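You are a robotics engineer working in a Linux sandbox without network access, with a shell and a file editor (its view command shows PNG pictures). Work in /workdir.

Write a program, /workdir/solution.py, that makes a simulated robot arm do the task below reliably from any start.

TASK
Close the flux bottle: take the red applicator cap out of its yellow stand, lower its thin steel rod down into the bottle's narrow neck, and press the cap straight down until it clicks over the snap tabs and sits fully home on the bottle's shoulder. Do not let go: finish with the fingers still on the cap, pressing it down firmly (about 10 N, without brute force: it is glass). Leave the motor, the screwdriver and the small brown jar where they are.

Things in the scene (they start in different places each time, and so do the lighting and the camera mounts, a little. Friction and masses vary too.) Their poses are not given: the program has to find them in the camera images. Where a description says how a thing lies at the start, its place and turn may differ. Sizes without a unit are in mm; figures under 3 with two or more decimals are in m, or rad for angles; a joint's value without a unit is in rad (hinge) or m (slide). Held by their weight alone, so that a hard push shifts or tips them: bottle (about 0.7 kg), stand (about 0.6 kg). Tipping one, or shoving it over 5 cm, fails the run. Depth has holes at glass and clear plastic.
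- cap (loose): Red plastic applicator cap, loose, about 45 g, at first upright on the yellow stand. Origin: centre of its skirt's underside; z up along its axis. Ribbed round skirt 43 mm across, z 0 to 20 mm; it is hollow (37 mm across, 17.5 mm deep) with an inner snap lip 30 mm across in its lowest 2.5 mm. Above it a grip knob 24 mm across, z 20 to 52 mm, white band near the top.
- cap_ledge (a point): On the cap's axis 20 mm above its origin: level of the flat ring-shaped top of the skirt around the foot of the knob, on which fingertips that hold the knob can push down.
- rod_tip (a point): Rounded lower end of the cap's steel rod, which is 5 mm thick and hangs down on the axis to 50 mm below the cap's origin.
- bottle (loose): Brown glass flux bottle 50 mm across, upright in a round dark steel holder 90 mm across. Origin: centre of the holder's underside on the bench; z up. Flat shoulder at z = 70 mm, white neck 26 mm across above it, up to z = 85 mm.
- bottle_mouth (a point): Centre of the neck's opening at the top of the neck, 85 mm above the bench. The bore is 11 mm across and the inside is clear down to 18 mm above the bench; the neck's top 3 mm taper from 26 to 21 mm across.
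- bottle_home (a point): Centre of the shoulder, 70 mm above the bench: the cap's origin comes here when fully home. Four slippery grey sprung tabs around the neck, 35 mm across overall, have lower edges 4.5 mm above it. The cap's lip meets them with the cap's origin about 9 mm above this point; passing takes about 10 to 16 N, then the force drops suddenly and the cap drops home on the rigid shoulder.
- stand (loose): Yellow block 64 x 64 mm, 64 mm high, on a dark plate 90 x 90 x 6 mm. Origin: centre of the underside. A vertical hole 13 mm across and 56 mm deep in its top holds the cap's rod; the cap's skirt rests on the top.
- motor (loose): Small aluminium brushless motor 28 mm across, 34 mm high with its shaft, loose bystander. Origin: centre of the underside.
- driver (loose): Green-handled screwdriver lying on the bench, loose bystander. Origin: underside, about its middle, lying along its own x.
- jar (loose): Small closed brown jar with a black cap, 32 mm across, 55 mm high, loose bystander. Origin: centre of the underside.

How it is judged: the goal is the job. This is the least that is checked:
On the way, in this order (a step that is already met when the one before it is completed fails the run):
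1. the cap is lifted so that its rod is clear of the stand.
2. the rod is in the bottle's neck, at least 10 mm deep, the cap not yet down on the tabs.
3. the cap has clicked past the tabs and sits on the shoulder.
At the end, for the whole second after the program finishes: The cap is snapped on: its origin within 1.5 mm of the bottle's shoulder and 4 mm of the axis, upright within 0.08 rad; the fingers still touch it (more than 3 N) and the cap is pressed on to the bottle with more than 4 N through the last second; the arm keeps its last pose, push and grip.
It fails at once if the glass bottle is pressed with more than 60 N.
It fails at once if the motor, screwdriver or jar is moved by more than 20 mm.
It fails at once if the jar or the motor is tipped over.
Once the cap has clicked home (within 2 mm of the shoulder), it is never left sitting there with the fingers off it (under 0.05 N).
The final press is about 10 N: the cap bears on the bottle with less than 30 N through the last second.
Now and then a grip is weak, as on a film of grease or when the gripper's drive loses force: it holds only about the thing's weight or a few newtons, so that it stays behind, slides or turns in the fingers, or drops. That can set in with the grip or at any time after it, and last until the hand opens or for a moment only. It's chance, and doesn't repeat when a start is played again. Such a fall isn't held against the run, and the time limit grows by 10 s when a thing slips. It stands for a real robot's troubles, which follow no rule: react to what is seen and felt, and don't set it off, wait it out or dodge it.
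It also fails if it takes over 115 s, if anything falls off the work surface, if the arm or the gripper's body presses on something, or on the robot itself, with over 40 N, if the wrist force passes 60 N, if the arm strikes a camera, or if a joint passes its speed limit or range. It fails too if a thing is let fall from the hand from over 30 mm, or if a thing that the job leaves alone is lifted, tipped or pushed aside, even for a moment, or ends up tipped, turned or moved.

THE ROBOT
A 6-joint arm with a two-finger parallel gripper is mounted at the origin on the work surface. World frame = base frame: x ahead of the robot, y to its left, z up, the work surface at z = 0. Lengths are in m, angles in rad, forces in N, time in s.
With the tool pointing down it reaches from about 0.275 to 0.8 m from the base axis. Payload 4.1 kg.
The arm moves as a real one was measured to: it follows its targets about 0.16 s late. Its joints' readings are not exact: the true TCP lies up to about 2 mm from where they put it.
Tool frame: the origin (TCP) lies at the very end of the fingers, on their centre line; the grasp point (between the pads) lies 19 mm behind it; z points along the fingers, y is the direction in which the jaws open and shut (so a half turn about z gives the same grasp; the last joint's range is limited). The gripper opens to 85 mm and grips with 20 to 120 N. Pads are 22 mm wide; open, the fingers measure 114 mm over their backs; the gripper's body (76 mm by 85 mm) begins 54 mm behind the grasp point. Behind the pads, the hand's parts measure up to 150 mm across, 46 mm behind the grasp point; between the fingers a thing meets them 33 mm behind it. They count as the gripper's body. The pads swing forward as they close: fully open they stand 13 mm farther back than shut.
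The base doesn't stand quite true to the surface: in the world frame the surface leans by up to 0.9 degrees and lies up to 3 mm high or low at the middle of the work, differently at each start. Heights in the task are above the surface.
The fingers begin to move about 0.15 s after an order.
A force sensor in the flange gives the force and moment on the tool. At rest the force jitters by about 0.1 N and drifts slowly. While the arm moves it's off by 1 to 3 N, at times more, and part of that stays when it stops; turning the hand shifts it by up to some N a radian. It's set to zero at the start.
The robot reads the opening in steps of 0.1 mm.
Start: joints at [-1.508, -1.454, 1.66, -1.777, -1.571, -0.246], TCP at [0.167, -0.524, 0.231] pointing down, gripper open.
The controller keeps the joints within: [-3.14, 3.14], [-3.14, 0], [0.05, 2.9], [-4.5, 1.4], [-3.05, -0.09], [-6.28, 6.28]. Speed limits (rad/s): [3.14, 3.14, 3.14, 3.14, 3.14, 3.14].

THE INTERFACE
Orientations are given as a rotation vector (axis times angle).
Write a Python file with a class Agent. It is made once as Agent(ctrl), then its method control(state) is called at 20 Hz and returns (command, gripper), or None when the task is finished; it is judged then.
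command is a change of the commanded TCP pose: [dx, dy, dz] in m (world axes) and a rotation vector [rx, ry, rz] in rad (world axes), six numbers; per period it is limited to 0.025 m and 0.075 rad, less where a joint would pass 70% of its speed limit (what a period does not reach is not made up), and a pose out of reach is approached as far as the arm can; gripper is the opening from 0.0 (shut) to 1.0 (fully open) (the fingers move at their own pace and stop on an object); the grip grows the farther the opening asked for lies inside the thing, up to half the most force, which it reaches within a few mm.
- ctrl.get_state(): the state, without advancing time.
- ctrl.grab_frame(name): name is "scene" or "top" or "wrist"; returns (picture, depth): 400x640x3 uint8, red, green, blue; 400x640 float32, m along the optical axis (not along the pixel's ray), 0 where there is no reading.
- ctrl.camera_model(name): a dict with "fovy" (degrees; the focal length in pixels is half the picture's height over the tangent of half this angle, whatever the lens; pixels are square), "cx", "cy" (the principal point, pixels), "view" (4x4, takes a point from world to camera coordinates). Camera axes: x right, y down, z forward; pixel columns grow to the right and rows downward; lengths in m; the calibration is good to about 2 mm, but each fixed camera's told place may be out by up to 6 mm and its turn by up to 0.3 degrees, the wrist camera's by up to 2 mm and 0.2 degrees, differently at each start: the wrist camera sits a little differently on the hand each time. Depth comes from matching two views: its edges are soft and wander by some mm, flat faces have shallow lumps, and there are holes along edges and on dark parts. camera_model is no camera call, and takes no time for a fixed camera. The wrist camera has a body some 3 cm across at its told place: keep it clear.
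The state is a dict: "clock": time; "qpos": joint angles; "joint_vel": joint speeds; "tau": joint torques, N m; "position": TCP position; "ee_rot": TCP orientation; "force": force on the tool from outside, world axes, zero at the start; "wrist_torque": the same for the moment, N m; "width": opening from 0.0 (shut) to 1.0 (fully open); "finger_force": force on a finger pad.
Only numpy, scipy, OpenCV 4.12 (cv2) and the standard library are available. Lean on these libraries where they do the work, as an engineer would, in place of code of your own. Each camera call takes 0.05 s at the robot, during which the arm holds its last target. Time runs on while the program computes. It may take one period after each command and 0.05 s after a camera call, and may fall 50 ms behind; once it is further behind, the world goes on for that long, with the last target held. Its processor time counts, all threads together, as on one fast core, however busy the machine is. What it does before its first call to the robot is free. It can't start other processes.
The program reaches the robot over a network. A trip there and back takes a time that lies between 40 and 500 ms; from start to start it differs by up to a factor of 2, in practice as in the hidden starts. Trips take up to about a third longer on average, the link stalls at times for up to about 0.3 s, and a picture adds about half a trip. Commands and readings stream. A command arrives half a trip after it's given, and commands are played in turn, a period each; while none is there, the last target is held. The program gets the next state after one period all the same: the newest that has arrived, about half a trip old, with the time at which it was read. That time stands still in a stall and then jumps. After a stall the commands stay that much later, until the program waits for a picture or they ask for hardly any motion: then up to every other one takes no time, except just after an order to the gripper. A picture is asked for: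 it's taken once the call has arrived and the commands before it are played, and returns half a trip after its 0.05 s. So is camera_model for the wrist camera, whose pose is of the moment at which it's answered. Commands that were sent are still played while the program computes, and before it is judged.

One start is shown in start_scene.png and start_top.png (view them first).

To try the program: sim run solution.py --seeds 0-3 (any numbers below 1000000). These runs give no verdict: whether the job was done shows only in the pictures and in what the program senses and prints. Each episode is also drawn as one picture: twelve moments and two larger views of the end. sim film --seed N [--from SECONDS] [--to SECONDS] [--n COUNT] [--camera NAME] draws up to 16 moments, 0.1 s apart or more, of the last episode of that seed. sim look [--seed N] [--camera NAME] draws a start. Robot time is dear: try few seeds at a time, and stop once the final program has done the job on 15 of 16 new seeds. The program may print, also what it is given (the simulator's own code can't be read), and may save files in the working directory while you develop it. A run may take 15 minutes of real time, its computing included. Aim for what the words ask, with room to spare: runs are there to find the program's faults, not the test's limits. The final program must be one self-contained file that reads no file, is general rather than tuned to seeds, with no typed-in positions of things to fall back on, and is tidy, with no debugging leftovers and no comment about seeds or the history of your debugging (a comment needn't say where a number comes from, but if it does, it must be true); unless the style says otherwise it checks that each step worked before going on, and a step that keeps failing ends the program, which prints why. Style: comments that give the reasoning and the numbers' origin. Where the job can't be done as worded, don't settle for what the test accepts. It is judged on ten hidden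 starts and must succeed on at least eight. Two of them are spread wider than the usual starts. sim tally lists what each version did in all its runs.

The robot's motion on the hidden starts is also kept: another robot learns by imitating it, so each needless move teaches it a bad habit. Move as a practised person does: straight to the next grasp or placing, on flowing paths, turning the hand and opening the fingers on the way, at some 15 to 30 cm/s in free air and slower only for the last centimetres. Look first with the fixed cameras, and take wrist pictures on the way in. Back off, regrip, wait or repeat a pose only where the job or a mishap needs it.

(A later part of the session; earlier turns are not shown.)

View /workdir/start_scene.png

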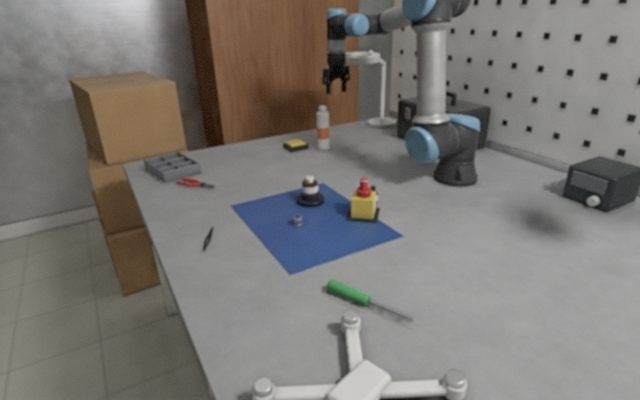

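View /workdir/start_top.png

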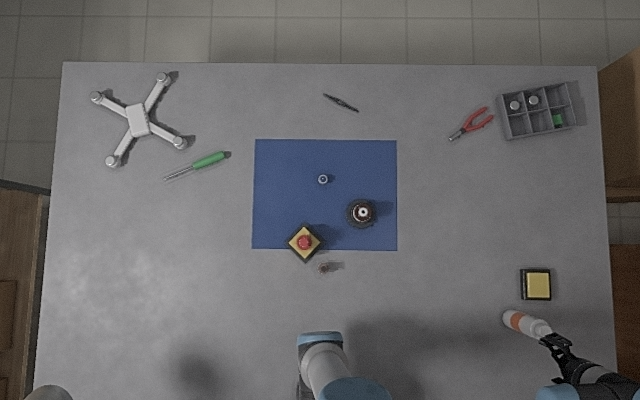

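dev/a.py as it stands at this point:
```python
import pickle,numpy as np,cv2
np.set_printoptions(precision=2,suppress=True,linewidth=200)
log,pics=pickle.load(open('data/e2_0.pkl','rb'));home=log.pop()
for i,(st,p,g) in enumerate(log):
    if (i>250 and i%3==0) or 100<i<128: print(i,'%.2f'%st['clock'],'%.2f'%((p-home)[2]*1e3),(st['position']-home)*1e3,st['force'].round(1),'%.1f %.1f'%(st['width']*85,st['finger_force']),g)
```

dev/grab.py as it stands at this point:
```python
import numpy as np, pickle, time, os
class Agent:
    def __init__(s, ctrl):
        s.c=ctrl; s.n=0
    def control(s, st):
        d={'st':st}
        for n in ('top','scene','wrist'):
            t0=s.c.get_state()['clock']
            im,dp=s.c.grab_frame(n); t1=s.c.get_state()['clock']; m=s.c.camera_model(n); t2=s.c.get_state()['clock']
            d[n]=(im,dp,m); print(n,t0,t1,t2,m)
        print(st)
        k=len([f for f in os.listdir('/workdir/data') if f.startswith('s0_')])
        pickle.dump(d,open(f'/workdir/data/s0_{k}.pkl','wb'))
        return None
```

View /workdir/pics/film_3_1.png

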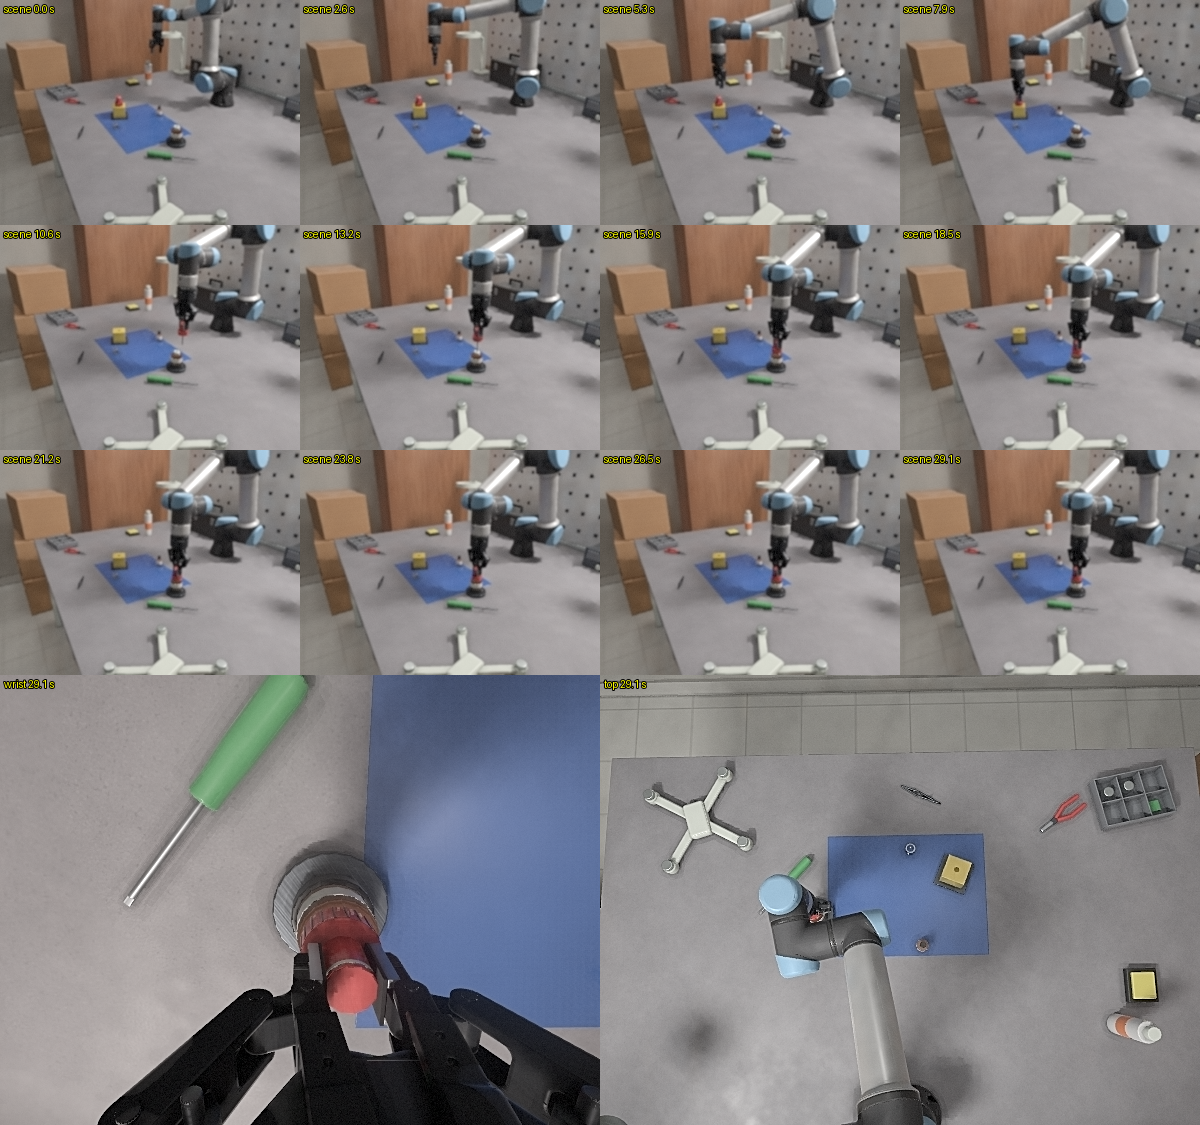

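```bash
cd /workdir; cat > dev/a.py <<'E'
import pickle,numpy as np,cv2
from scipy.spatial.transform import Rotation as R
np.set_printoptions(precision=2,suppress=True,linewidth=200)
A=pickle.load(open('data/e1_0.pkl','rb'))[1];B=pickle.load(open('data/e2_0.pkl','rb'))[1]
out=[]
for n,im,dp,m,st,st2 in (A[1],A[4],B[1],B[2]):
    T=np.eye(4);T[:3,:3]=R.from_rotvec(st['ee_rot']).as_matrix();T[:3,3]=st['position']
    C=np.linalg.inv(T)@np.linalg.inv(m['view']);f=200/np.tan(np.radians(m['fovy'])/2);print(C[:3,3]*1e3,f,st['width']*85)
    v,u=np.mgrid[:400,:640];P=(np.stack([(u-m['cx'])/f*dp,(v-m['cy'])/f*dp,dp],-1)@C[:3,:3].T+C[:3,3])*1e3
    s=(dp>0)&(abs(P[...,0])<50)&(abs(P[...,1])<50)&(P[...,2]<15)&(P[...,2]>-85)
    Q=P[s];col=cv2.applyColorMap(np.clip((Q[:,0]+5)*9,0,255).astype('u1')[:,None],cv2.COLORMAP_TURBO)[:,0]
    a=np.zeros((400,400,3),'u1');b=a.copy()
    a[((Q[:,2]+85)*4).astype(int),((Q[:,1]+50)*4).astype(int)]=col
    k=abs(Q[:,1])>st['width']*42.5
    b[((Q[k,2]+85)*4).astype(int),((Q[k,0]+50)*4).astype(int)]=255
    a[340]=b[340]=90;b[:,244]=90
    g=cv2.resize((255*(im[210:343,290:423,::-1]/255)**.6).astype('u1'),(400,400),interpolation=cv2.INTER_CUBIC)
    out.append(np.vstack([g,a,b]))
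cv2.imwrite('pics/a.png',np.hstack(out))
E
python3 dev/a.py
```

View /workdir/pics/a.png

```text
[  75.49  -23.26 -141.96] 280.9673757956315 50.967154566744725
[  75.5   -23.27 -141.98] 280.9673757956315 23.523302107728338
[  75.49  -23.26 -141.95] 280.9673757956315 46.74502341920374
[  75.49  -23.28 -141.97] 280.9673757956315 22.316978922716626
```

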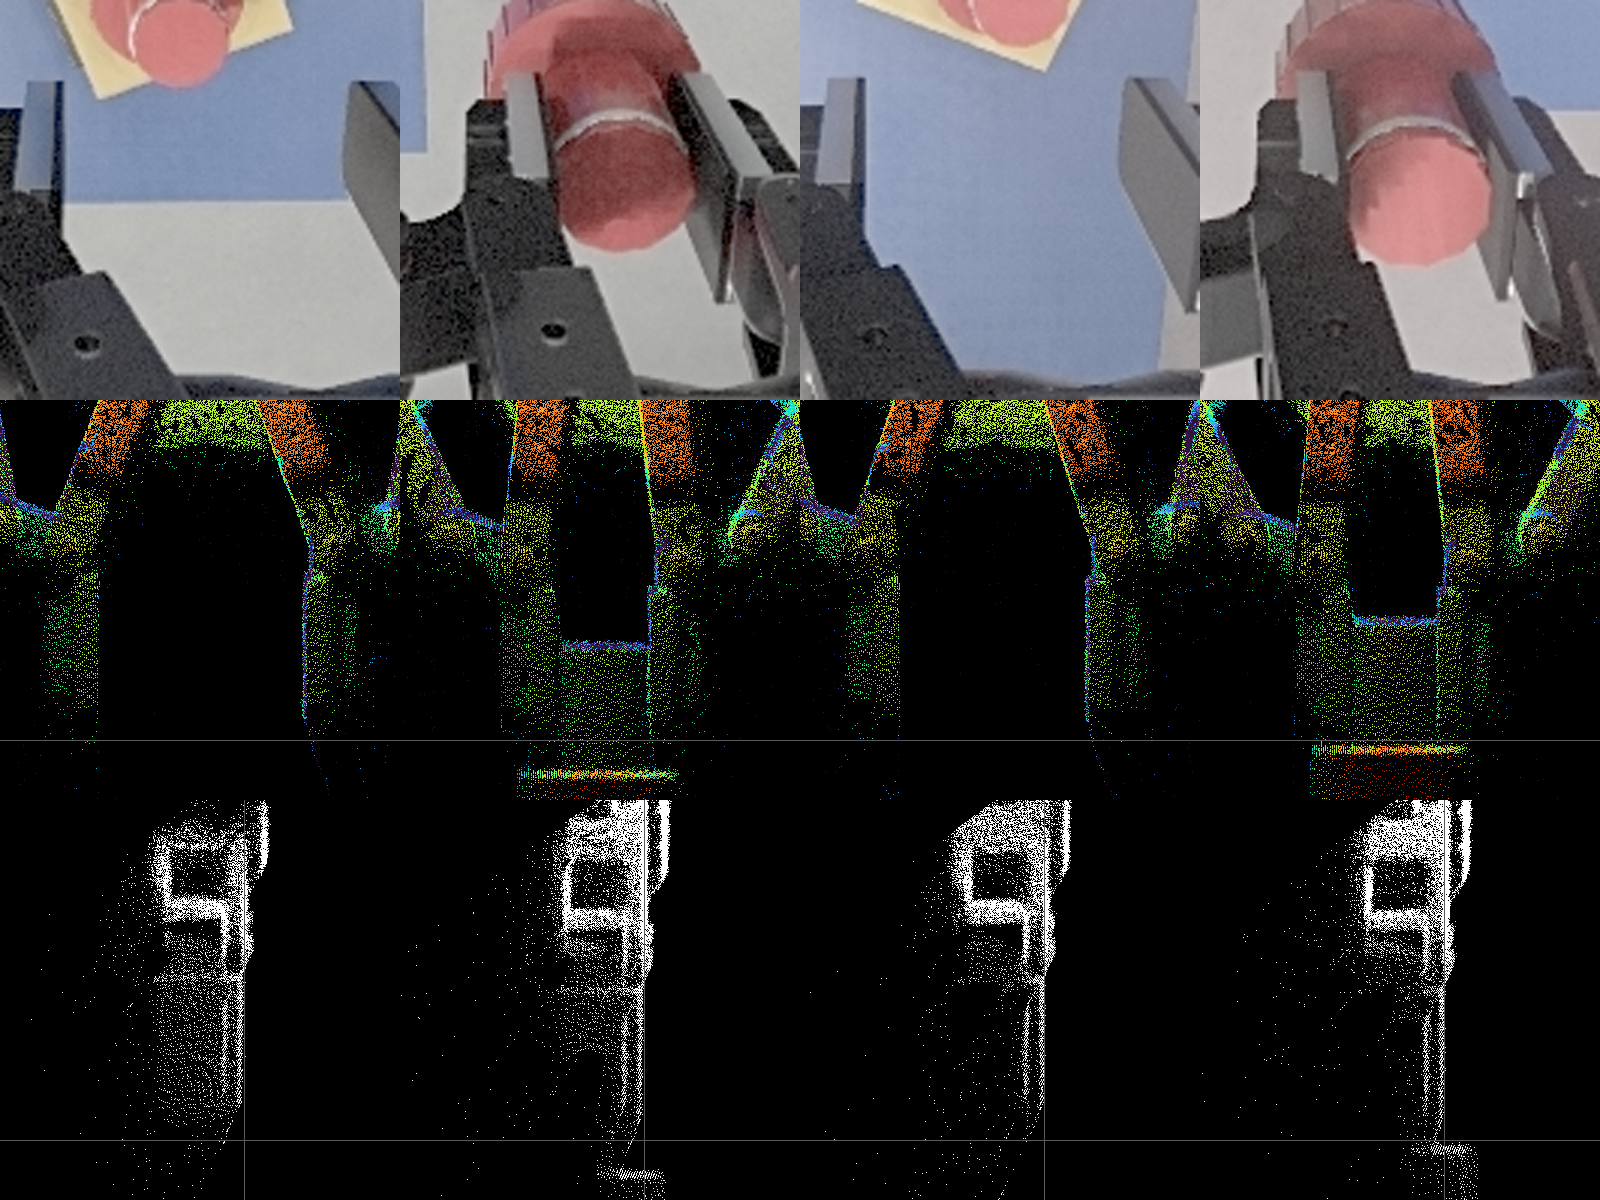

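```bash
cd /workdir; cat > dev/a.py <<'E'
import pickle,numpy as np,cv2
from scipy.spatial.transform import Rotation as R
np.set_printoptions(precision=2,suppress=True,linewidth=200)
L,A=pickle.load(open('data/e1_0.pkl','rb'));B=pickle.load(open('data/e2_0.pkl','rb'))[1]
out=[]
for n,im,dp,m,st,st2 in (A[1],A[2],B[1],A[4],B[2]):
    T=np.eye(4);T[:3,:3]=R.from_rotvec(st['ee_rot']).as_matrix();T[:3,3]=st['position']
    C=np.linalg.inv(T)@np.linalg.inv(m['view']);f=200/np.tan(np.radians(m['fovy'])/2);print(st['width']*85)
    v,u=np.mgrid[:400,:640];P=(np.stack([(u-m['cx'])/f*dp,(v-m['cy'])/f*dp,dp],-1)@C[:3,:3].T+C[:3,3])*1e3
    s=(dp>0)&(P[...,0]>-6)&(P[...,0]<1)&(P[...,2]<-48)&(P[...,2]>-66);Q=P[s]
    print(' '.join('%d:%.1f(%d)'%(y,np.median(Q[k,2]),k.sum()) for y in range(-60,60,2) if (k:=(abs(Q[:,1]-y)<1)).sum()>8))
    k=(dp>0)&(abs(P[...,0]-19)<4)&(abs(P[...,2]+78)<5)&(abs(P[...,1])<40);print('x',np.median(P[k][:,0]))
def fk(q,d,a):
    T=np.eye(4)
    for t,dd,aa,al in zip(q,d,a,np.pi/2*np.array([1,0,0,1,-1,0])):
        c,s,ca,sa=np.cos(t),np.sin(t),np.cos(al),np.sin(al)
        T=T@np.array([[c,-s*ca,s*sa,aa*c],[s,c*ca,-c*sa,aa*s],[0,sa,ca,dd],[0,0,0,1]])
    return T
for d,a in(([.1625,0,0,.1333,.0997,.0996],[0,-.425,-.3922,0,0,0]),([.089159,0,0,.10915,.09465,.0823],[0,-.425,-.39225,0,0,0])):
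  for i in (0,60,140,240):
    st=L[i][0];T=np.diag([-1,-1,1,1])@fk(st['qpos'],d,a);print((np.linalg.inv(T)@np.r_[st['position'],1])*1e3,(R.from_matrix(T[:3,:3]).inv()*R.from_rotvec(st['ee_rot'])).as_rotvec(),st['qpos'])
E
python3 dev/a.py
```

```text
50.967154566744725
-52:-60.7(31) -50:-60.5(73) -48:-59.9(89) -46:-59.2(68) -44:-58.4(63) -42:-57.6(57) -40:-57.0(83) -38:-56.2(86) -36:-55.6(61) -34:-56.2(21) -32:-63.0(16) 26:-56.4(12) 28:-49.6(70) 44:-61.3(13) 46:-58.6(56) 48:-59.0(108) 50:-59.6(92) 52:-60.0(38) 54:-59.6(31)
x 16.134016307421422
50.967154566744725
-52:-60.7(14) -50:-60.3(58) -48:-59.8(77) -46:-59.2(90) -44:-58.4(96) -42:-57.7(85) -40:-57.0(78) -38:-56.3(92) -36:-55.5(54) -34:-55.5(30) -32:-63.9(11) 24:-58.7(11) 26:-56.1(9) 28:-49.5(73) 44:-62.7(12) 46:-58.7(53) 48:-58.9(112) 50:-59.7(114) 52:-60.0(54) 54:-59.4(30) 56:-58.4(15)
x 16.130696992828987
46.74502341920374
-52:-59.4(47) -50:-59.4(85) -48:-58.9(94) -46:-58.3(86) -44:-57.5(92) -42:-56.6(85) -40:-56.0(90) -38:-55.3(81) -36:-54.5(74) -34:-56.4(29) 22:-55.9(11) 24:-49.3(57) 40:-62.0(11) 42:-58.2(57) 44:-58.5(109) 46:-59.0(105) 48:-59.2(79) 50:-58.7(32)
x 16.528311526033512
23.523302107728338
-42:-61.6(16) -40:-56.6(14) -38:-57.2(40) -36:-57.1(76) -34:-56.6(79) -32:-55.7(85) -30:-55.1(90) -28:-54.4(80) -26:-53.5(81) -24:-53.3(69) -22:-62.6(18) 14:-52.5(14) 16:-49.2(78) 36:-57.1(19) 38:-57.1(57) 40:-56.5(54) 42:-55.0(10) 46:-60.6(10)
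x 16.15785648046012
22.316978922716626
-44:-61.8(17) -42:-55.8(30) -40:-56.5(53) -38:-56.8(74) -36:-56.4(90) -34:-55.7(78) -32:-55.0(88) -30:-54.3(76) -28:-53.6(76) -26:-53.2(84) -24:-62.8(19) 12:-48.7(39) 14:-49.5(47) 34:-56.9(33) 36:-56.7(65) 38:-56.1(32) 42:-51.7(9) 46:-59.8(10)
x 16.513415789527095
[  -0.65   -0.27  173.26 1000.  ] [ 0.   -0.   -1.57] [-1.51 -1.45  1.66 -1.78 -1.57 -0.25]
[  -0.7    -0.1   173.26 1000.  ] [ 0.   -0.   -1.57] [-0.2  -1.63  1.83 -1.77 -1.57  0.01]
[  -0.7    -0.11  173.19 1000.  ] [ 0.    0.   -1.57] [ 0.03 -1.32  1.88 -2.12 -1.57  0.03]
[  -0.48   -0.52  173.24 1000.  ] [ 0.   -0.   -1.57] [-0.68 -1.3   1.61 -1.88 -1.57 -0.68]
[ -22.86  -11.    117.21 1000.  ] [ 0.   -0.   -1.57] [-1.51 -1.45  1.66 -1.78 -1.57 -0.25]
[ -24.89   -4.94  117.21 1000.  ] [ 0.   -0.   -1.57] [-0.2  -1.63  1.83 -1.77 -1.57  0.01]
[ -24.99   -4.38  117.13 1000.  ] [ 0.    0.   -1.57] [ 0.03 -1.32  1.88 -2.12 -1.57  0.03]
[ -16.17  -19.55  117.18 1000.  ] [ 0.   -0.   -1.57] [-0.68 -1.3   1.61 -1.88 -1.57 -0.68]
```

```bash
cd /workdir; cat > solution.py <<'E'
"""Close the flux bottle: take the cap from its stand, feed its rod into the neck, press it home.

The top camera finds the cap and the bottle roughly. A wrist picture on the way in fixes the
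cap for the grasp. A second one, just short of the bottle, shows the held cap and the neck
together, so the camera's mounting error drops out of the alignment. The cap is then fed down
the bottle's axis under a force guard, seen to be home, and held there with 10 N.

A cap that slips out of the fingers is looked for and picked up again, standing or lying.
Lengths are in m, forces in N, times in s. Shapes come from the task's description.
"""
from collections import namedtuple

import cv2
import numpy as np
from scipy.optimize import least_squares
from scipy.spatial.transform import Rotation

DT = 0.05
MM = 0.001
X, Y, Z = np.eye(3)

# Outlines as (radius, height): the cap's from its origin, the neck's from the mouth.
CAP_OUTLINE = np.array([(0, 52), (12, 52), (12, 20), (21.5, 20), (21.5, 0), (15, 0)]) * MM
NECK_OUTLINE = np.array([(5.5, -15), (5.5, 0), (10.5, 0), (13, -3), (13, -15)]) * MM
LEDGE, KNOB_TOP, ROD = 20 * MM, 52 * MM, 50 * MM
MOUTH_HEIGHT = 85 * MM          # above the bench
NECK = 15 * MM                  # from the shoulder to the mouth
TABS = 9 * MM                   # the lip meets the tabs this far from home

STROKE = 85 * MM                # the gripper's full opening
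READY = 0.55                    # 47 mm: 11 mm of room on each side of the 24 mm knob
GRIP = 0.15                     # 13 mm: far enough inside the knob for the full force
EMPTY = 18 * MM                 # the knob reads 22 to 24 mm, so less than this is no knob
FIRM = 20.0                     # a sound grip reads about 58 N on a pad
# With the fingers at READY, the backs of their links lie this far behind the place where the
# tips end up on the knob (measured with the wrist camera and a touch on the ledge).
LINK_TO_TIP = 58.3 * MM

SPEED, TURN_SPEED, RAMP = 0.30, 1.0, 0.5    # free air: m/s, rad/s, and time to get up to speed
HOVER = 32 * MM                 # rod tip over the mouth: clear even if the knob slid to the tips
PRESS = 10.0
STIFFNESS = 11e3                # N/m of commanded travel against the shoulder, as measured
# The answer to a command is felt about 0.55 s later, too late to stop a push. So near contact
# the command may lead the measured position only by this much, which is worth about 40 N.
LEAD = 3.5 * MM
TRIES = 4

Pose = namedtuple("Pose", "p r")            # position and Rotation of the TCP
Cap = namedtuple("Cap", "origin axis")      # the axis points from the rod to the knob


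class Failure(Exception):
    """A step cannot be done: the program ends."""


class Slipped(Exception):
    """The cap is no longer in the fingers."""


# ---------------------------------------------------------------------------------- geometry

def unit(v):
    return v / np.linalg.norm(v)


def angle(a, b):
    return np.arctan2(np.linalg.norm(np.cross(a, b)), a @ b)


def swing(a, b):
    """The smallest rotation that turns direction a into direction b."""
    return Rotation.align_vectors([b], [a])[0]


def smoothstep(x):
    x = np.clip(x, 0.0, 1.0)
    return x * x * (3 - 2 * x)


def axial(points, origin, axis):
    """Distance from an axis, and height along it."""
    offset = points - origin
    height = offset @ axis
    return np.linalg.norm(offset - height[..., None] * axis, axis=-1), height


def off_outline(points, origin, axis, outline):
    """Distance of points from the surface made by turning an outline about an axis."""
    offset = np.stack(axial(points, origin, axis), -1)[:, None] - outline[:-1]
    edge = np.diff(outline, axis=0)
    along = np.clip((offset * edge).sum(-1) / (edge * edge).sum(-1), 0, 1)
    return np.linalg.norm(offset - along[..., None] * edge, axis=-1).min(-1)


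def thin(points, count):
    return points[::max(1, len(points) // count)]


def reachable(pose):
    """Whether the arm can take a pose with room to spare (UR5e lengths, which fit the joints)."""
    pointing = pose.r.apply(Z)
    wrist = pose.p - 0.273 * pointing                   # where the last two joint axes meet
    radius = np.hypot(*wrist[:2])
    if radius < 0.2:
        return False
    base = np.arctan2(wrist[1], wrist[0]) - np.arcsin(0.133 / radius)
    elbow_axis = np.array([-np.sin(base), np.cos(base), 0.0])
    if abs(pointing @ elbow_axis) > 0.95:               # the fifth joint's range
        return False
    forearm_end = wrist - 0.1 * unit(np.cross(pointing, elbow_axis)) - 0.133 * elbow_axis
    stretch = np.linalg.norm(forearm_end - 0.1625 * Z)  # 0.10 folded to the limit, 0.817 straight
    return 0.2 < stretch < 0.79 and min(wrist[2], forearm_end[2]) > 0.13


def hand_is_clear(pose, obstacles):
    """Whether the hand, opened to READY, and its camera miss a cloud of points by about 5 mm."""
    local = pose.r.inv().apply(obstacles - pose.p)
    boxes = np.array([[(-16, -43, -45), (16, 43, 2)],           # pads
                      [(-25, -75, -100), (25, 75, -45)],        # links
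                      [(-48, -48, -300), (48, 48, -68)],        # body and wrist
                      [(40, -55, -170), (100, 55, -120)]]) * MM  # camera
    inside = ((local[:, None] > boxes[:, 0]) & (local[:, None] < boxes[:, 1])).all(-1).any(-1)
    return inside.sum() < 8                             # a few stray depth readings are no obstacle


# -------------------------------------------------------------------------------- perception

class View:
    """One picture as world points, with their heights above the bench that is seen in it."""

    def __init__(self, picture, depth, lens, camera_to_world):
        focal = depth.shape[0] / 2 / np.tan(np.radians(lens["fovy"]) / 2)
        rows, cols = np.indices(depth.shape, dtype=np.float32)
        rays = np.dstack([(cols - lens["cx"]) / focal, (rows - lens["cy"]) / focal,
                          np.ones_like(depth)]).astype(np.float32)
        self.points = cv2.transform(rays * depth[..., None], camera_to_world[:3])
        self.footprint = (depth / focal) ** 2           # area that a pixel covers
        reach = np.hypot(self.points[..., 0], self.points[..., 1])
        self.valid = (depth > 0) & (reach > 0.2) & (reach < 0.9)
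        # The cap's hue is within a few degrees of pure red; orange and brown begin near 16.
        hue, saturation, self.brightness = cv2.split(cv2.cvtColor(picture, cv2.COLOR_RGB2HSV))
        self.red = self.valid & ((hue < 7) | (hue > 160)) & (saturation > 75) & (self.brightness > 25)
        self.fit_bench()

    def fit_bench(self):
        """The bench lies within 2 cm of z = 0; narrowing the band sheds what stands on it."""
        near = self.valid[::4, ::4] & (np.abs(self.points[::4, ::4, 2]) < 0.025)
        points = self.points[::4, ::4][near].astype(float)
        if len(points) < 200:
            raise Failure("the camera does not see the bench")
        design = np.c_[points[:, :2], np.ones(len(points))]
        keep = np.ones(len(points), bool)
        for band in (10 * MM, 5 * MM, 3 * MM, 3 * MM):
            plane = np.linalg.lstsq(design[keep], points[keep, 2], rcond=None)[0]
            keep = np.abs(design @ plane - points[:, 2]) < band
        self.up = unit(np.array([-plane[0], -plane[1], 1.0]))
        self.level = plane[2] * self.up[2]
        self.height = self.height_of(self.points)

    def height_of(self, points):
        return points @ self.up - self.level

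    def at_height(self, point, height):
        return point + (height - self.height_of(point)) * self.up

    def blobs(self, mask, least_area):
        """Connected parts of a mask with at least the given area, as (area, mask)."""
        count, labels = cv2.connectedComponents(mask.astype(np.uint8))
        areas = np.bincount(labels[mask], self.footprint[mask], count)
        return [(areas[i], labels == i) for i in np.flatnonzero(areas > least_area)]

    def heights_around(self, centre, inner, outer):
        distance = np.hypot(self.points[..., 0] - centre[0], self.points[..., 1] - centre[1])
        return self.height[self.valid & (distance >= inner) & (distance < outer)]

    def spot_cap(self, lowest):
        """Middle of the largest cap-sized red patch above a height, or None.

        Flat red tools lie below 20 mm, and a label is told by what rises above it.
        """
        found = []
        for area, mask in self.blobs(self.red & (self.height > lowest) & (self.height < 0.14), 2e-4):
            points = self.points[mask]
            centre = np.median(points, axis=0).astype(float)
            compact = np.percentile(np.linalg.norm(points - centre, axis=1), 90) < 0.04
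            above = self.heights_around(centre, 0, 0.025)
            if compact and np.mean((above > 0.145) & (above < 0.2)) < 0.05:
                found.append((area, centre))
        return max(found, key=lambda f: f[0])[1] if found else None

    def spot_mouth(self):
        """The neck is a bright patch 85 mm up, with nothing higher near and the holder below."""
        found = []
        for area, mask in self.blobs(self.valid & ~self.red & (self.height > 0.072), 1.5e-4):
            top = np.percentile(self.height[mask], 90)
            if area > 20e-4 or abs(top - MOUTH_HEIGHT) > 0.012:
                continue
            centre = self.points[mask].mean(axis=0, dtype=float)
            ring = self.heights_around(centre, 0.03, 0.042)
            holder = np.mean((ring > 0.005) & (ring < 0.04)) if ring.size else 0.0
            if holder > 0.3:
                found.append((holder * np.median(self.brightness[mask]), centre))
        return self.at_height(max(found, key=lambda f: f[0])[1], MOUTH_HEIGHT) if found else None

    def fit_cap(self, near, axis):
        """The cap's pose from the red points around `near`, or None.

        The expected axis is tried first, and others only if it does not explain the points.
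        """
        points = self.points[self.red].astype(float)
        points = points[np.linalg.norm(points - near, axis=1) < 0.06]
        if len(points) < 150:
            return None
        share, cap = fit_cap_from(thin(points, 1000), axis)
        if share < 0.85:
            starts = [Rotation.from_euler("yz", (lean, turn), degrees=True).apply(Z)
                      for lean in (40, 95) for turn in range(0, 360, 60)] + [Z, -Z]
            best = max((fit_cap_from(thin(points, 150), a) for a in starts), key=lambda f: f[0])
            share, cap = fit_cap_from(thin(points, 1000), best[1].axis, best[1].origin)
        return cap if share > 0.75 else None

    def fit_mouth(self, near):
        """Centre of the neck's opening, or None unless its rim is seen all round."""
        band = self.valid & ~self.red & (np.abs(self.height - MOUTH_HEIGHT + 2 * MM) < 6 * MM)
        points = self.points[band].astype(float)
        points = points[np.linalg.norm(points - near, axis=1) < 0.04]
        if len(points) < 80:
            return None
        mouth = least_squares(lambda m: off_outline(points, m, self.up, NECK_OUTLINE) / MM,
                              self.at_height(np.median(points, axis=0), MOUTH_HEIGHT),
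                              loss="cauchy", f_scale=0.7, x_scale=MM, ftol=1e-5).x
        radius, height = axial(points, mouth, self.up)
        rim = points[(radius > 5.5 * MM) & (radius < 11 * MM) & (np.abs(height) < 2 * MM)] - mouth
        sectors = np.histogram(np.arctan2(rim[:, 1], rim[:, 0]), 8, (-np.pi, np.pi))[0]
        bore_open = np.sum((radius < 3.5 * MM) & (height > -2 * MM)) < 0.1 * len(rim)
        return mouth if sectors.min() >= 3 and bore_open else None

    def fingertip_reach(self, pose):
        """How far beyond the TCP this camera puts the tips of the gripping fingers.

        Seeing the fingers takes the camera's 2 mm of mounting error out of the grasp's height.
        The two links slope opposite ways, so their mean is free of the sideways error.
        """
        local = pose.r.inv().apply(self.points[self.valid & (self.height > 0.05)] - pose.p)
        backs = []
        for side in (-1, 1):
            on_link = (np.abs(local - np.array([-2.5, side * 45.5, -58]) * MM)
                       < np.array([3.5, 2.5, 5]) * MM).all(axis=1)
            if on_link.sum() < 30:
                return -2 * MM                          # unseen: stay clear of the ledge
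            backs.append(np.median(local[on_link, 2]))
        return np.mean(backs) + LINK_TO_TIP

    def obstacles(self, cap):
        """Points of everything that stands on the bench near the cap, except the cap."""
        points = self.points[self.valid & (self.height > 6 * MM) & (self.height < 0.13)].astype(float)
        radius, height = axial(points, cap.origin, cap.axis)
        on_cap = (((radius < 27 * MM) & (height > -5 * MM) & (height < KNOB_TOP + 6 * MM))
                  | ((radius < 8 * MM) & (np.abs(height) < ROD + 5 * MM)))
        return points[~on_cap & (radius < 0.3)]


def fit_cap_from(points, axis, origin=None):
    """Fit the cap's outline from one guess; returns (share of points on it, Cap)."""
    if origin is None:
        along = points @ axis
        origin = points[along > np.percentile(along, 97) - 3 * MM].mean(axis=0) - KNOB_TOP * axis
    frame = swing(Z, axis).as_matrix()

    def pose(x):                                        # leaning about the middle fits fastest
        leaning = unit(frame @ (x[3], x[4], 1.0))
        return Cap(x[:3] - KNOB_TOP / 2 * leaning, leaning)

    def misfit(x):
        return off_outline(points, *pose(x), CAP_OUTLINE) / MM

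    fit = least_squares(misfit, np.r_[origin + KNOB_TOP / 2 * axis, 0, 0], loss="soft_l1",
                        f_scale=0.5, x_scale=[MM] * 3 + [0.04] * 2, ftol=1e-4, max_nfev=30)
    return np.mean(fit.fun < 1.5), pose(fit.x)          # depth noise is about 0.7 mm


# ------------------------------------------------------------------------------------ motion

class Stroke:
    """A straight move with smooth ramps. Overlapping strokes add up to a rounded path."""

    def __init__(self, shift, turn=Rotation.identity(), speed=SPEED):
        self.shift, self.turn, self.start = shift, turn.as_rotvec(), 0.0
        cruise = max(np.linalg.norm(shift) / speed, turn.magnitude() / TURN_SPEED, 0.02)
        self.ramp = min(RAMP, np.sqrt(cruise * RAMP))
        self.duration = max(cruise, self.ramp) + self.ramp

    @property
    def end(self):
        return self.start + self.duration

    def share(self, time):
        """How much of the stroke is done at a time: the integral of a cosine-ramped speed."""
        def ramped(t):
            if t < self.ramp:
                t = max(t, 0.0)
                return (t - self.ramp / np.pi * np.sin(np.pi * t / self.ramp)) / 2
            return t - self.ramp / 2
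        cruise = self.duration - self.ramp
        return (ramped(time - self.start) - ramped(time - self.start - cruise)) / cruise

    def time_at(self, share):
        times = np.linspace(self.start, self.end, 60)
        return np.interp(share, [self.share(t) for t in times], times)


class Agent:
    """The job is written as generators that yield one command per period."""

    def __init__(self, ctrl):
        self.ctrl = ctrl
        self.job = self.run()
        self.state = None
        self.target = None          # the commanded Pose
        self.opening = 1.0
        self.wrist_lens = self.hand_eye = None
        self.bench = None           # the first top View: the bench's plane and what stands on it
        self.mouth = None

    def control(self, state):
        self.state = state
        try:
            return next(self.job, None)
        except Failure as failure:
            print("Stopped:", failure)
            return None

    # ---- senses

    def measured(self):
        return Pose(np.array(self.state["position"]), Rotation.from_rotvec(self.state["ee_rot"]))

    def holding(self):
        return self.state["width"] * STROKE > EMPTY

    def look(self, camera):
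        picture, depth = self.ctrl.grab_frame(camera)
        self.state = self.ctrl.get_state()
        if camera != "wrist":
            lens = self.ctrl.camera_model(camera)
            return View(picture, depth, lens, np.linalg.inv(lens["view"]))
        return View(picture, depth, self.wrist_lens, self.tool_to_world() @ self.hand_eye)

    def tool_to_world(self):
        pose, matrix = self.measured(), np.eye(4)
        matrix[:3, :3], matrix[:3, 3] = pose.r.as_matrix(), pose.p
        return matrix

    def settle_and_look(self):
        """The arm trails its target by 0.16 s; after that the picture and the pose agree."""
        yield from self.wait(0.2)
        return self.look("wrist")

    # ---- moves

    def step(self, pose):
        command = np.r_[pose.p - self.target.p, (pose.r * self.target.r.inv()).as_rotvec()]
        self.target = pose
        return command, self.opening

    def wait(self, seconds):
        for _ in range(round(seconds / DT)):
            yield self.step(self.target)

    def play(self, strokes, carrying=False):
        """Run strokes; when carrying, brake within 0.3 s as soon as the cap is gone."""
        start, time, rate = self.target, 0.0, 1.0
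        while time < max(s.end for s in strokes) and rate > 0:
            if rate < 1 or (carrying and not self.holding()):
                rate = max(0.0, rate - DT / 0.3)
            time += rate * DT
            p, r = start
            for stroke in strokes:
                share = stroke.share(time)
                p, r = p + share * stroke.shift, Rotation.from_rotvec(share * stroke.turn) * r
            yield self.step(Pose(p, r))
        if rate < 1:
            raise Slipped

    def move(self, goal, speed=SPEED, carrying=False):
        yield from self.play([Stroke(goal.p - self.target.p, goal.r * self.target.r.inv(), speed)],
                             carrying)

    def travel(self, goal, rise_first=0.0, carrying=False):
        """One arc to a goal: up by at least `rise_first`, across while turning, and down."""
        start = self.target
        top = max(start.p[2] + rise_first, goal.p[2])
        rise = Stroke((top - start.p[2]) * Z)
        across = Stroke((goal.p - start.p) * (1, 1, 0), goal.r * start.r.inv())
        drop = Stroke((goal.p[2] - top) * Z, speed=0.1)
        if rise_first:
            across.start = rise.time_at(rise_first / rise.shift[2] * 0.9)
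        drop.start = max(across.time_at(0.6), across.end + 0.1 - drop.duration)
        yield from self.play([s for s in (rise, across, drop) if s is across or s.shift.any()],
                             carrying)

    # ---- the job

    def run(self):
        self.target = self.measured()
        # The wrist camera is fixed to the hand, so one reading of its pose, at rest, serves.
        self.wrist_lens = self.ctrl.camera_model("wrist")
        self.hand_eye = np.linalg.inv(self.wrist_lens["view"] @ self.tool_to_world())
        spot = self.survey()
        # The cap is round, so any turn of the hand will do. With the camera facing away from
        # the base the last joint hardly has to move.
        heading = np.arctan2(*(spot + self.mouth)[1::-1])
        hand_down = swing(Z, self.bench.up) * Rotation.from_euler("xz", (np.pi, heading))
        rise = 0.0
        for _ in range(TRIES):
            try:
                cap = yield from self.pick(spot, hand_down, rise)
                yield from self.close_bottle(cap)
                print("The cap is home and held down.")
                return
            except Slipped:
                print("The cap slipped from the fingers; looking for it.")
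                spot = yield from self.search(hand_down)
                rise = 0.0
        raise Failure("the cap keeps slipping from the fingers")

    def survey(self):
        """Find the bottle and the cap; the side camera is asked only if the top one fails."""
        spot = None
        for camera in ("top", "scene", "top"):
            view = self.look(camera)
            self.bench = self.bench or view
            if spot is None:
                spot = view.spot_cap(lowest=0.07)
            if self.mouth is None:
                self.mouth = view.spot_mouth()
            if spot is not None and self.mouth is not None:
                return spot
        raise Failure("cannot find the " + ("cap" if spot is None else "bottle"))

    def search(self, hand_down):
        """Open the hand, which also ends a weak grip, and find where the cap went."""
        self.opening = READY
        clear = max(self.bench.height_of(self.target.p), 0.18)
        yield from self.move(Pose(self.bench.at_height(self.target.p, clear), self.target.r))
        for attempt in range(3):
            yield from self.wait(0.3)                   # a dropped cap is still bouncing
            for camera in ("wrist", "top", "scene"):
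                spot = self.look(camera).spot_cap(lowest=0.02)
                if spot is not None:
                    return spot
            # The arm itself may hide it: look again from higher up and to one side.
            aside = Rotation.from_rotvec(-np.sign(self.target.p[1]) * 0.35 * Z)
            higher = self.bench.at_height(aside.apply(self.target.p), 0.28)
            yield from self.travel(Pose(higher, hand_down))
        raise Failure("the cap fell and cannot be found")

    def pick(self, spot, hand_down, rise):
        """Grasp the cap seen at `spot`; returns its pose in the tool frame."""
        self.opening = READY
        for height in (0.16, 0.18, 0.2):                # 45 mm and more over the standing knob
            hover = self.bench.at_height(spot, max(height, self.bench.height_of(spot) + 0.05))
            yield from self.travel(Pose(hover, hand_down), rise)
            view = yield from self.settle_and_look()
            seen = view.spot_cap(lowest=0.02) if height > 0.16 else spot
            spot = spot if seen is None else seen
            cap = view.fit_cap(spot, view.up)
            if cap is not None:
                break
        else:
            raise Failure("the wrist camera cannot make out the cap")

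        if angle(cap.axis, view.up) < 0.6:
            # Along the axis, with the tips on the ledge: then a press needs no friction.
            grasp = Pose(cap.origin + (LEDGE + view.fingertip_reach(self.measured())) * cap.axis,
                         swing(self.target.r.apply(Z), -cap.axis) * self.target.r)
        else:
            grasp = self.side_grasp(cap, view)
        # Line up while still 40 mm out, then come in along the fingers.
        inward = 0.04 * grasp.r.apply(Z)
        line_up = Stroke(grasp.p - inward - self.target.p, grasp.r * self.target.r.inv(), 0.15)
        come_in = Stroke(inward, speed=0.1)
        come_in.start = line_up.duration - line_up.ramp
        if line_up.duration > 1.0:                      # a big turn is made high up
            yield from self.move(Pose(grasp.p - 2 * inward + 0.04 * Z, grasp.r))
            line_up = Stroke(grasp.p - inward - self.target.p, speed=0.15)
            come_in.start = line_up.duration - line_up.ramp
        yield from self.play([line_up, come_in])
        yield from self.grip()
        return self.in_tool(cap, grasp)

    def side_grasp(self, cap, view):
        """A grasp across the knob of a fallen cap, leaning towards its axis as far as there is room.

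        The more the hand leans now, the less it has to lean to hold the cap upright.
        """
        if cap.axis @ view.up < -0.6:
            raise Failure("the cap stands on its knob, which cannot be grasped")
        across = unit(np.cross(view.up, cap.axis))
        obstacles = np.vstack([view.obstacles(cap), self.bench.obstacles(cap)])
        lean_cap = angle(cap.axis, view.up)
        for lean in np.radians((50, 40, 30, 20)):
            for roll in np.radians((0, 15, -15, 30, -30)):
                turn = Rotation.from_rotvec(roll * cap.axis)
                pointing = turn.apply(Rotation.from_rotvec(lean * across).apply(-view.up))
                jaws = turn.apply(-across)
                r = Rotation.from_matrix(np.c_[np.cross(jaws, pointing), jaws, pointing])
                # The pad's leading corner, 11 mm from its middle, stops 2 mm short of the
                # skirt; the tips pass the knob's axis by 6 mm or as much as the bench allows.
                skew = lean_cap - lean
                p = cap.origin + (LEDGE + (2 + 11 * np.sin(skew)) * MM) * cap.axis
                deeper = unit(pointing - (pointing @ cap.axis) * cap.axis)
                corner = np.abs(r.inv().apply(view.up)) @ (11 * MM, 31 * MM, 0)
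                room = view.height_of(p) - corner - 4 * MM
                grasp = Pose(p + min(6 * MM, room) * deeper, r)
                path = [Pose(grasp.p - back * pointing, r) for back in (0, 0.04, 0.08)]
                if room > -2 * MM and all(reachable(q) and hand_is_clear(q, obstacles) for q in path):
                    return grasp
        raise Failure("the fallen cap lies where the hand cannot get at it")

    def grip(self):
        """Close on the knob. A grip that feels weak is taken afresh while the cap still rests."""
        for _ in range(TRIES):
            self.opening, touching = GRIP, 0
            for _ in range(round(2.5 / DT)):
                yield self.step(self.target)
                touching += self.state["width"] * STROKE < 26 * MM
                if not self.holding():
                    raise Slipped
                if touching >= 2 and self.state["finger_force"] > FIRM:
                    return
                if touching >= 8:
                    break
            print("The grip is weak; taking it again.")
            self.opening = READY
            yield from self.wait(0.5)
            while self.state["width"] * STROKE < 26 * MM and touching < 50:
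                touching += 1
                yield self.step(self.target)
        raise Failure("the fingers do not get a firm grip")

    @staticmethod
    def in_tool(cap, pose):
        return Cap(pose.r.inv().apply(cap.origin - pose.p), pose.r.inv().apply(cap.axis))

    def pose_for(self, held, origin, up):
        """The hand's pose that stands the held cap upright at `origin`, with the least turning."""
        upright = swing(self.target.r.apply(held.axis), up) * self.target.r
        for spin in np.radians(sorted(range(-180, 180, 20), key=abs)):
            r = Rotation.from_rotvec(spin * up) * upright
            pose = Pose(origin - r.apply(held.origin), r)
            home = Pose(self.mouth - NECK * up - r.apply(held.origin), r)
            if angle(held.axis, -Z) < 0.2 or (reachable(pose) and reachable(home)):
                return pose
        raise Failure("the arm cannot hold the cap upright over the bottle")

    def see_held(self, view, held):
        """The held cap's pose in the world; it may have slid or turned in the fingers."""
        hand = self.measured()
        cap = view.fit_cap(hand.p, hand.r.apply(held.axis)) if self.holding() else None
        if cap is None:
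            raise Slipped
        return cap

    def close_bottle(self, held):
        up, first = self.bench.up, True
        for _ in range(TRIES):
            # Stop 15 mm to the side of the axis, where the skirt does not hide the neck.
            hover = self.pose_for(held, self.mouth + (HOVER + ROD) * up, up)
            aside = unit(hover.r.apply(self.hand_eye[:3, 3]) * (1, 1, 0))
            hover = Pose(hover.p - 15 * MM * aside, hover.r)
            # Going sideways must wait until the rod is out of its hole, slid cap included.
            rise = min(ROD + 25 * MM, max(hover.p[2] - self.target.p[2], 0.0)) if first else 0.0
            first = False
            yield from self.travel(hover, rise, carrying=True)
            view = yield from self.settle_and_look()
            cap = self.see_held(view, held)
            held, up = self.in_tool(cap, self.measured()), view.up
            mouth = view.fit_mouth(self.mouth)
            if mouth is None:
                print("The neck is not in clear view; looking again.")
                seen = view.spot_mouth()
                self.mouth = self.mouth if seen is None else seen
                continue
            self.mouth = mouth
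            if angle(cap.axis, up) > 0.25:              # turned in the fingers: right it first
                continue
            if (yield from self.seat(held, up)):
                return
            print("The cap met something on the way down; lifting it to line up again.")
            yield from self.move(Pose(self.target.p + (hover.p - self.target.p) @ up * up,
                                      self.target.r), 0.1, carrying=True)
        raise Failure("the cap does not go on to the bottle")

    def seat(self, held, up):
        """Feed the cap home and press; returns False if it is blocked on the way."""
        shoulder = self.mouth - NECK * up
        home = self.pose_for(held, shoulder, up)
        unloaded = self.state["force"] @ up             # the sensor's offset, read at rest

        def push():
            return self.state["force"] @ up - unloaded

        # A cap that slides up in the fingers is short of home by as much, so look and go on.
        for _ in range(TRIES + 2):
            if not (yield from self.feed(home, up, push)):
                return False
            view = yield from self.settle_and_look()
            cap = self.see_held(view, held)
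            gap = (cap.origin - shoulder) @ up
            if gap < 1.2 * MM:                          # on the tabs it would be 4 mm or more
                yield from self.bear_down(up, push)
                return True
            hand = self.measured()
            home = Pose(home.p + ((hand.p - home.p) @ up - gap) * up, home.r)
        raise Failure("the cap does not click home")

    def feed(self, home, up, push):
        """Go down the bottle's axis to `home`, slowly wherever contact is possible."""
        start = self.target
        first = height = (start.p - home.p) @ up
        aside = start.p - home.p - first * up
        turn = (start.r * home.r.inv()).as_rotvec()
        entry, end, speed = ROD + NECK, -PRESS / STIFFNESS, 0.0
        for _ in range(round(15 / DT)):
            reached = (self.measured().p - home.p) @ up
            if not self.holding():
                raise Slipped
            # Only the tabs may resist, with 16 N at most; the sensor errs by 3 N in motion.
            if push() > (10.0 if reached > NECK else 30.0):
                return reached < 2 * MM                 # this low it is the shoulder
            if height <= end:
                return True
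            # The rod is known to be in once its tip has gone 1 mm past the rim unresisted.
            contact = entry if reached > entry - 1 * MM else TABS
            floor = max(min(contact, reached) - LEAD, end - 0.3 * MM)
            speed = np.clip((height - floor) / 0.2, 0.0, min(0.08, speed + 0.3 * DT))
            height = max(height - speed * DT, end)
            # The sideways offset and the turn fade out before the tip is 6 mm from the rim.
            left = smoothstep((height - entry - 6 * MM) / max(first - entry - 6 * MM, MM))
            yield self.step(Pose(home.p + height * up + left * aside,
                                 Rotation.from_rotvec(left * turn) * home.r))
        return False

    def bear_down(self, up, push):
        """Trim the push to 10 N, in steps that each wait out the delay, and see that it stays."""
        for _ in range(20):
            readings = []
            for _ in range(4):
                readings.append(push())
                yield self.step(self.target)
            lacking = PRESS - np.mean(readings)
            if abs(lacking) < 2.0 and np.ptp(readings) < 2.0:
                return
            yield from self.move(Pose(self.target.p - lacking / STIFFNESS * up, self.target.r))
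            yield from self.wait(0.6)
        raise Failure("the push on the cap does not settle at 10 N")
E
cat > dev/mk.py <<'E'
import sys
src=open('/workdir/solution.py').read()
extra=open(sys.argv[1]).read() if len(sys.argv)>1 else ''
open('/workdir/dev/run.py','w').write(src+open('/workdir/dev/logger.py').read()+extra)
E
cat > dev/logger.py <<'E'

import pickle, os, time as _t
np.set_printoptions(precision=2,suppress=True,linewidth=200)
_A=Agent; _fr=View.fingertip_reach; _ff=fit_cap_from; _fm=View.fit_mouth
def _r(s,p):
    v=_fr(s,p); print('  tip reach %.2f'%(v*1e3)); return v
View.fingertip_reach=_r
def fit_cap_from(pts,a,o=None):
    r=_ff(pts,a,o)
    if len(pts)>400: print('  cap share %.2f'%r[0],r[1].origin*1e3,np.degrees(r[1].axis[:2]),'%.2f'%r[1].axis[2])
    return r
def _m(s,n):
    v=_fm(s,n); print('  mouth',None if v is None else ((v-n)*1e3,v*1e3,'h %.1f'%(s.height_of(v)*1e3))); return v
View.fit_mouth=_m
class Rec:
    def __init__(s,c): s.c=c; s.pics=[]
    def __getattr__(s,n): return getattr(s.c,n)
    def grab_frame(s,n):
        r=s.c.grab_frame(n); s.pics.append((n,*r,s.c.camera_model(n) if n!='wrist' else None,s.c.get_state())); return r
class Agent(_A):
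    def __init__(s,c):
        super().__init__(Rec(c)); s.log=[]
    def control(s,st):
        r=super().control(st)
        s.log.append((st,s.target.p.copy(),s.opening))
        if r is None:
            k=len([f for f in os.listdir('/workdir/data') if f.startswith('r_')])
            pickle.dump((s.log,s.ctrl.pics,s.wrist_lens,s.hand_eye),open(f'/workdir/data/r_{k}.pkl','wb')); print('  saved',k)
            ff=[l[0]['finger_force'] for l in s.log]; i=next((i for i,f in enumerate(ff) if f>20),0)
            print('  min finger force after grip %.1f'%min(ff[i:]))
        return r
    def grip(s):
        f=s.state['force'][2]
        yield from super().grip()
        print('  grip t=%.1f dz %.2f dF %.1f'%(s.state['clock'],(s.state['position']-s.target.p)[2]*1e3,s.state['force'][2]-f))
    def see_held(s,v,h):
        c=super().see_held(v,h); t=s.in_tool(c,s.measured())
        print('  held t=%.1f'%s.state['clock'],t.origin*1e3,np.degrees(t.axis[:2]),'from home',(c.origin-s.mouth+NECK*v.up)*1e3,'w %.1f ff %.1f'%(s.state['width']*85,s.state['finger_force'])); return c
    def bear_down(s,up,push):
        a=push(); d=(s.state['position']-s.target.p)[2]*1e3
        yield from super().bear_down(up,push)
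        print('  push %.1f (defl %.2f) -> %.1f'%(a,d,push()))
E
cat > dev/a.py <<'E'
import pickle,sys,time; sys.path.insert(0,'/workdir')
from solution import *
np.set_printoptions(precision=4,suppress=True)
for f in('e1_0','e2_0'):
    for n,im,dp,m,st,_ in pickle.load(open(f'data/{f}.pkl','rb'))[1]:
        t=time.time();v=View(im,dp,m,np.linalg.inv(m['view']));t1=time.time()
        if n!='wrist':print(n,v.spot_cap(.07),v.spot_cap(.02),v.spot_mouth(),t1-t,time.time()-t1);continue
        h=Pose(st['position'],Rotation.from_rotvec(st['ee_rot']))
        c=v.fit_cap(h.p-[0,0,.05*(st['width']>.4)],Z);t2=time.time()
        print(c,v.fingertip_reach(h),v.spot_mouth(),v.fit_mouth(v.at_height(h.p+[.016,0,0],.085)),t1-t,t2-t1,reachable(h))
d=pickle.load(open('data/s0_0.pkl','rb'));im,dp,m=d['scene'];v=View(im,dp,m,np.linalg.inv(m['view']));print(v.spot_cap(.07),v.spot_mouth())
E
python3 dev/a.py
```

```text
top [0.5328 0.149  0.1055] [0.5328 0.149  0.1055] [ 0.546  -0.2604  0.0866] 0.06063485145568848 0.06002998352050781
Cap(origin=array([0.5307, 0.1493, 0.067 ]), axis=array([ 0.0035, -0.0042,  1.    ])) -0.0005643865521929997 None None 0.035231828689575195 0.02709484100341797 True
Cap(origin=array([0.5308, 0.1493, 0.067 ]), axis=array([ 0.002 , -0.0056,  1.    ])) -0.000564272647997556 None None 0.02501678466796875 0.06107521057128906 True
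Cap(origin=array([0.531 , 0.1499, 0.0671]), axis=array([-0.0013, -0.0054,  1.    ])) -0.002 None None 0.01979970932006836 0.028341054916381836 True
Cap(origin=array([ 0.5244, -0.2681,  0.159 ]), axis=array([ 0.0029, -0.0026,  1.    ])) -0.002 None [ 0.541  -0.2664  0.084 ] 0.02395343780517578 0.026044607162475586 True
Cap(origin=array([ 0.5444, -0.2623,  0.149 ]), axis=array([0.0038, 0.0047, 1.    ])) -0.002 None None 0.023082494735717773 0.025986671447753906 True
scene None None None 0.01331949234008789 0.014994621276855469
top [ 0.6273 -0.1202  0.0895] [ 0.6273 -0.1202  0.0891] [0.5233 0.2561 0.0822] 0.02416396141052246 0.04154086112976074
Cap(origin=array([ 0.6347, -0.1326,  0.0622]), axis=array([0.0157, 0.0079, 0.9998])) -0.00013172955541573134 None None 0.02104640007019043 0.03862404823303223 True
Cap(origin=array([0.5052, 0.254 , 0.1589]), axis=array([ 0.0143, -0.0061,  0.9999])) -0.002 None [0.5288 0.2477 0.0842] 0.02315235137939453 0.025072097778320312 True
Cap(origin=array([0.5292, 0.2478, 0.0691]), axis=array([0.0112, 0.0006, 0.9999])) -0.002 None None 0.0231935977935791 0.03151559829711914 True
[0.5325 0.1605 0.0922] [ 0.5355 -0.2586  0.0864]
```

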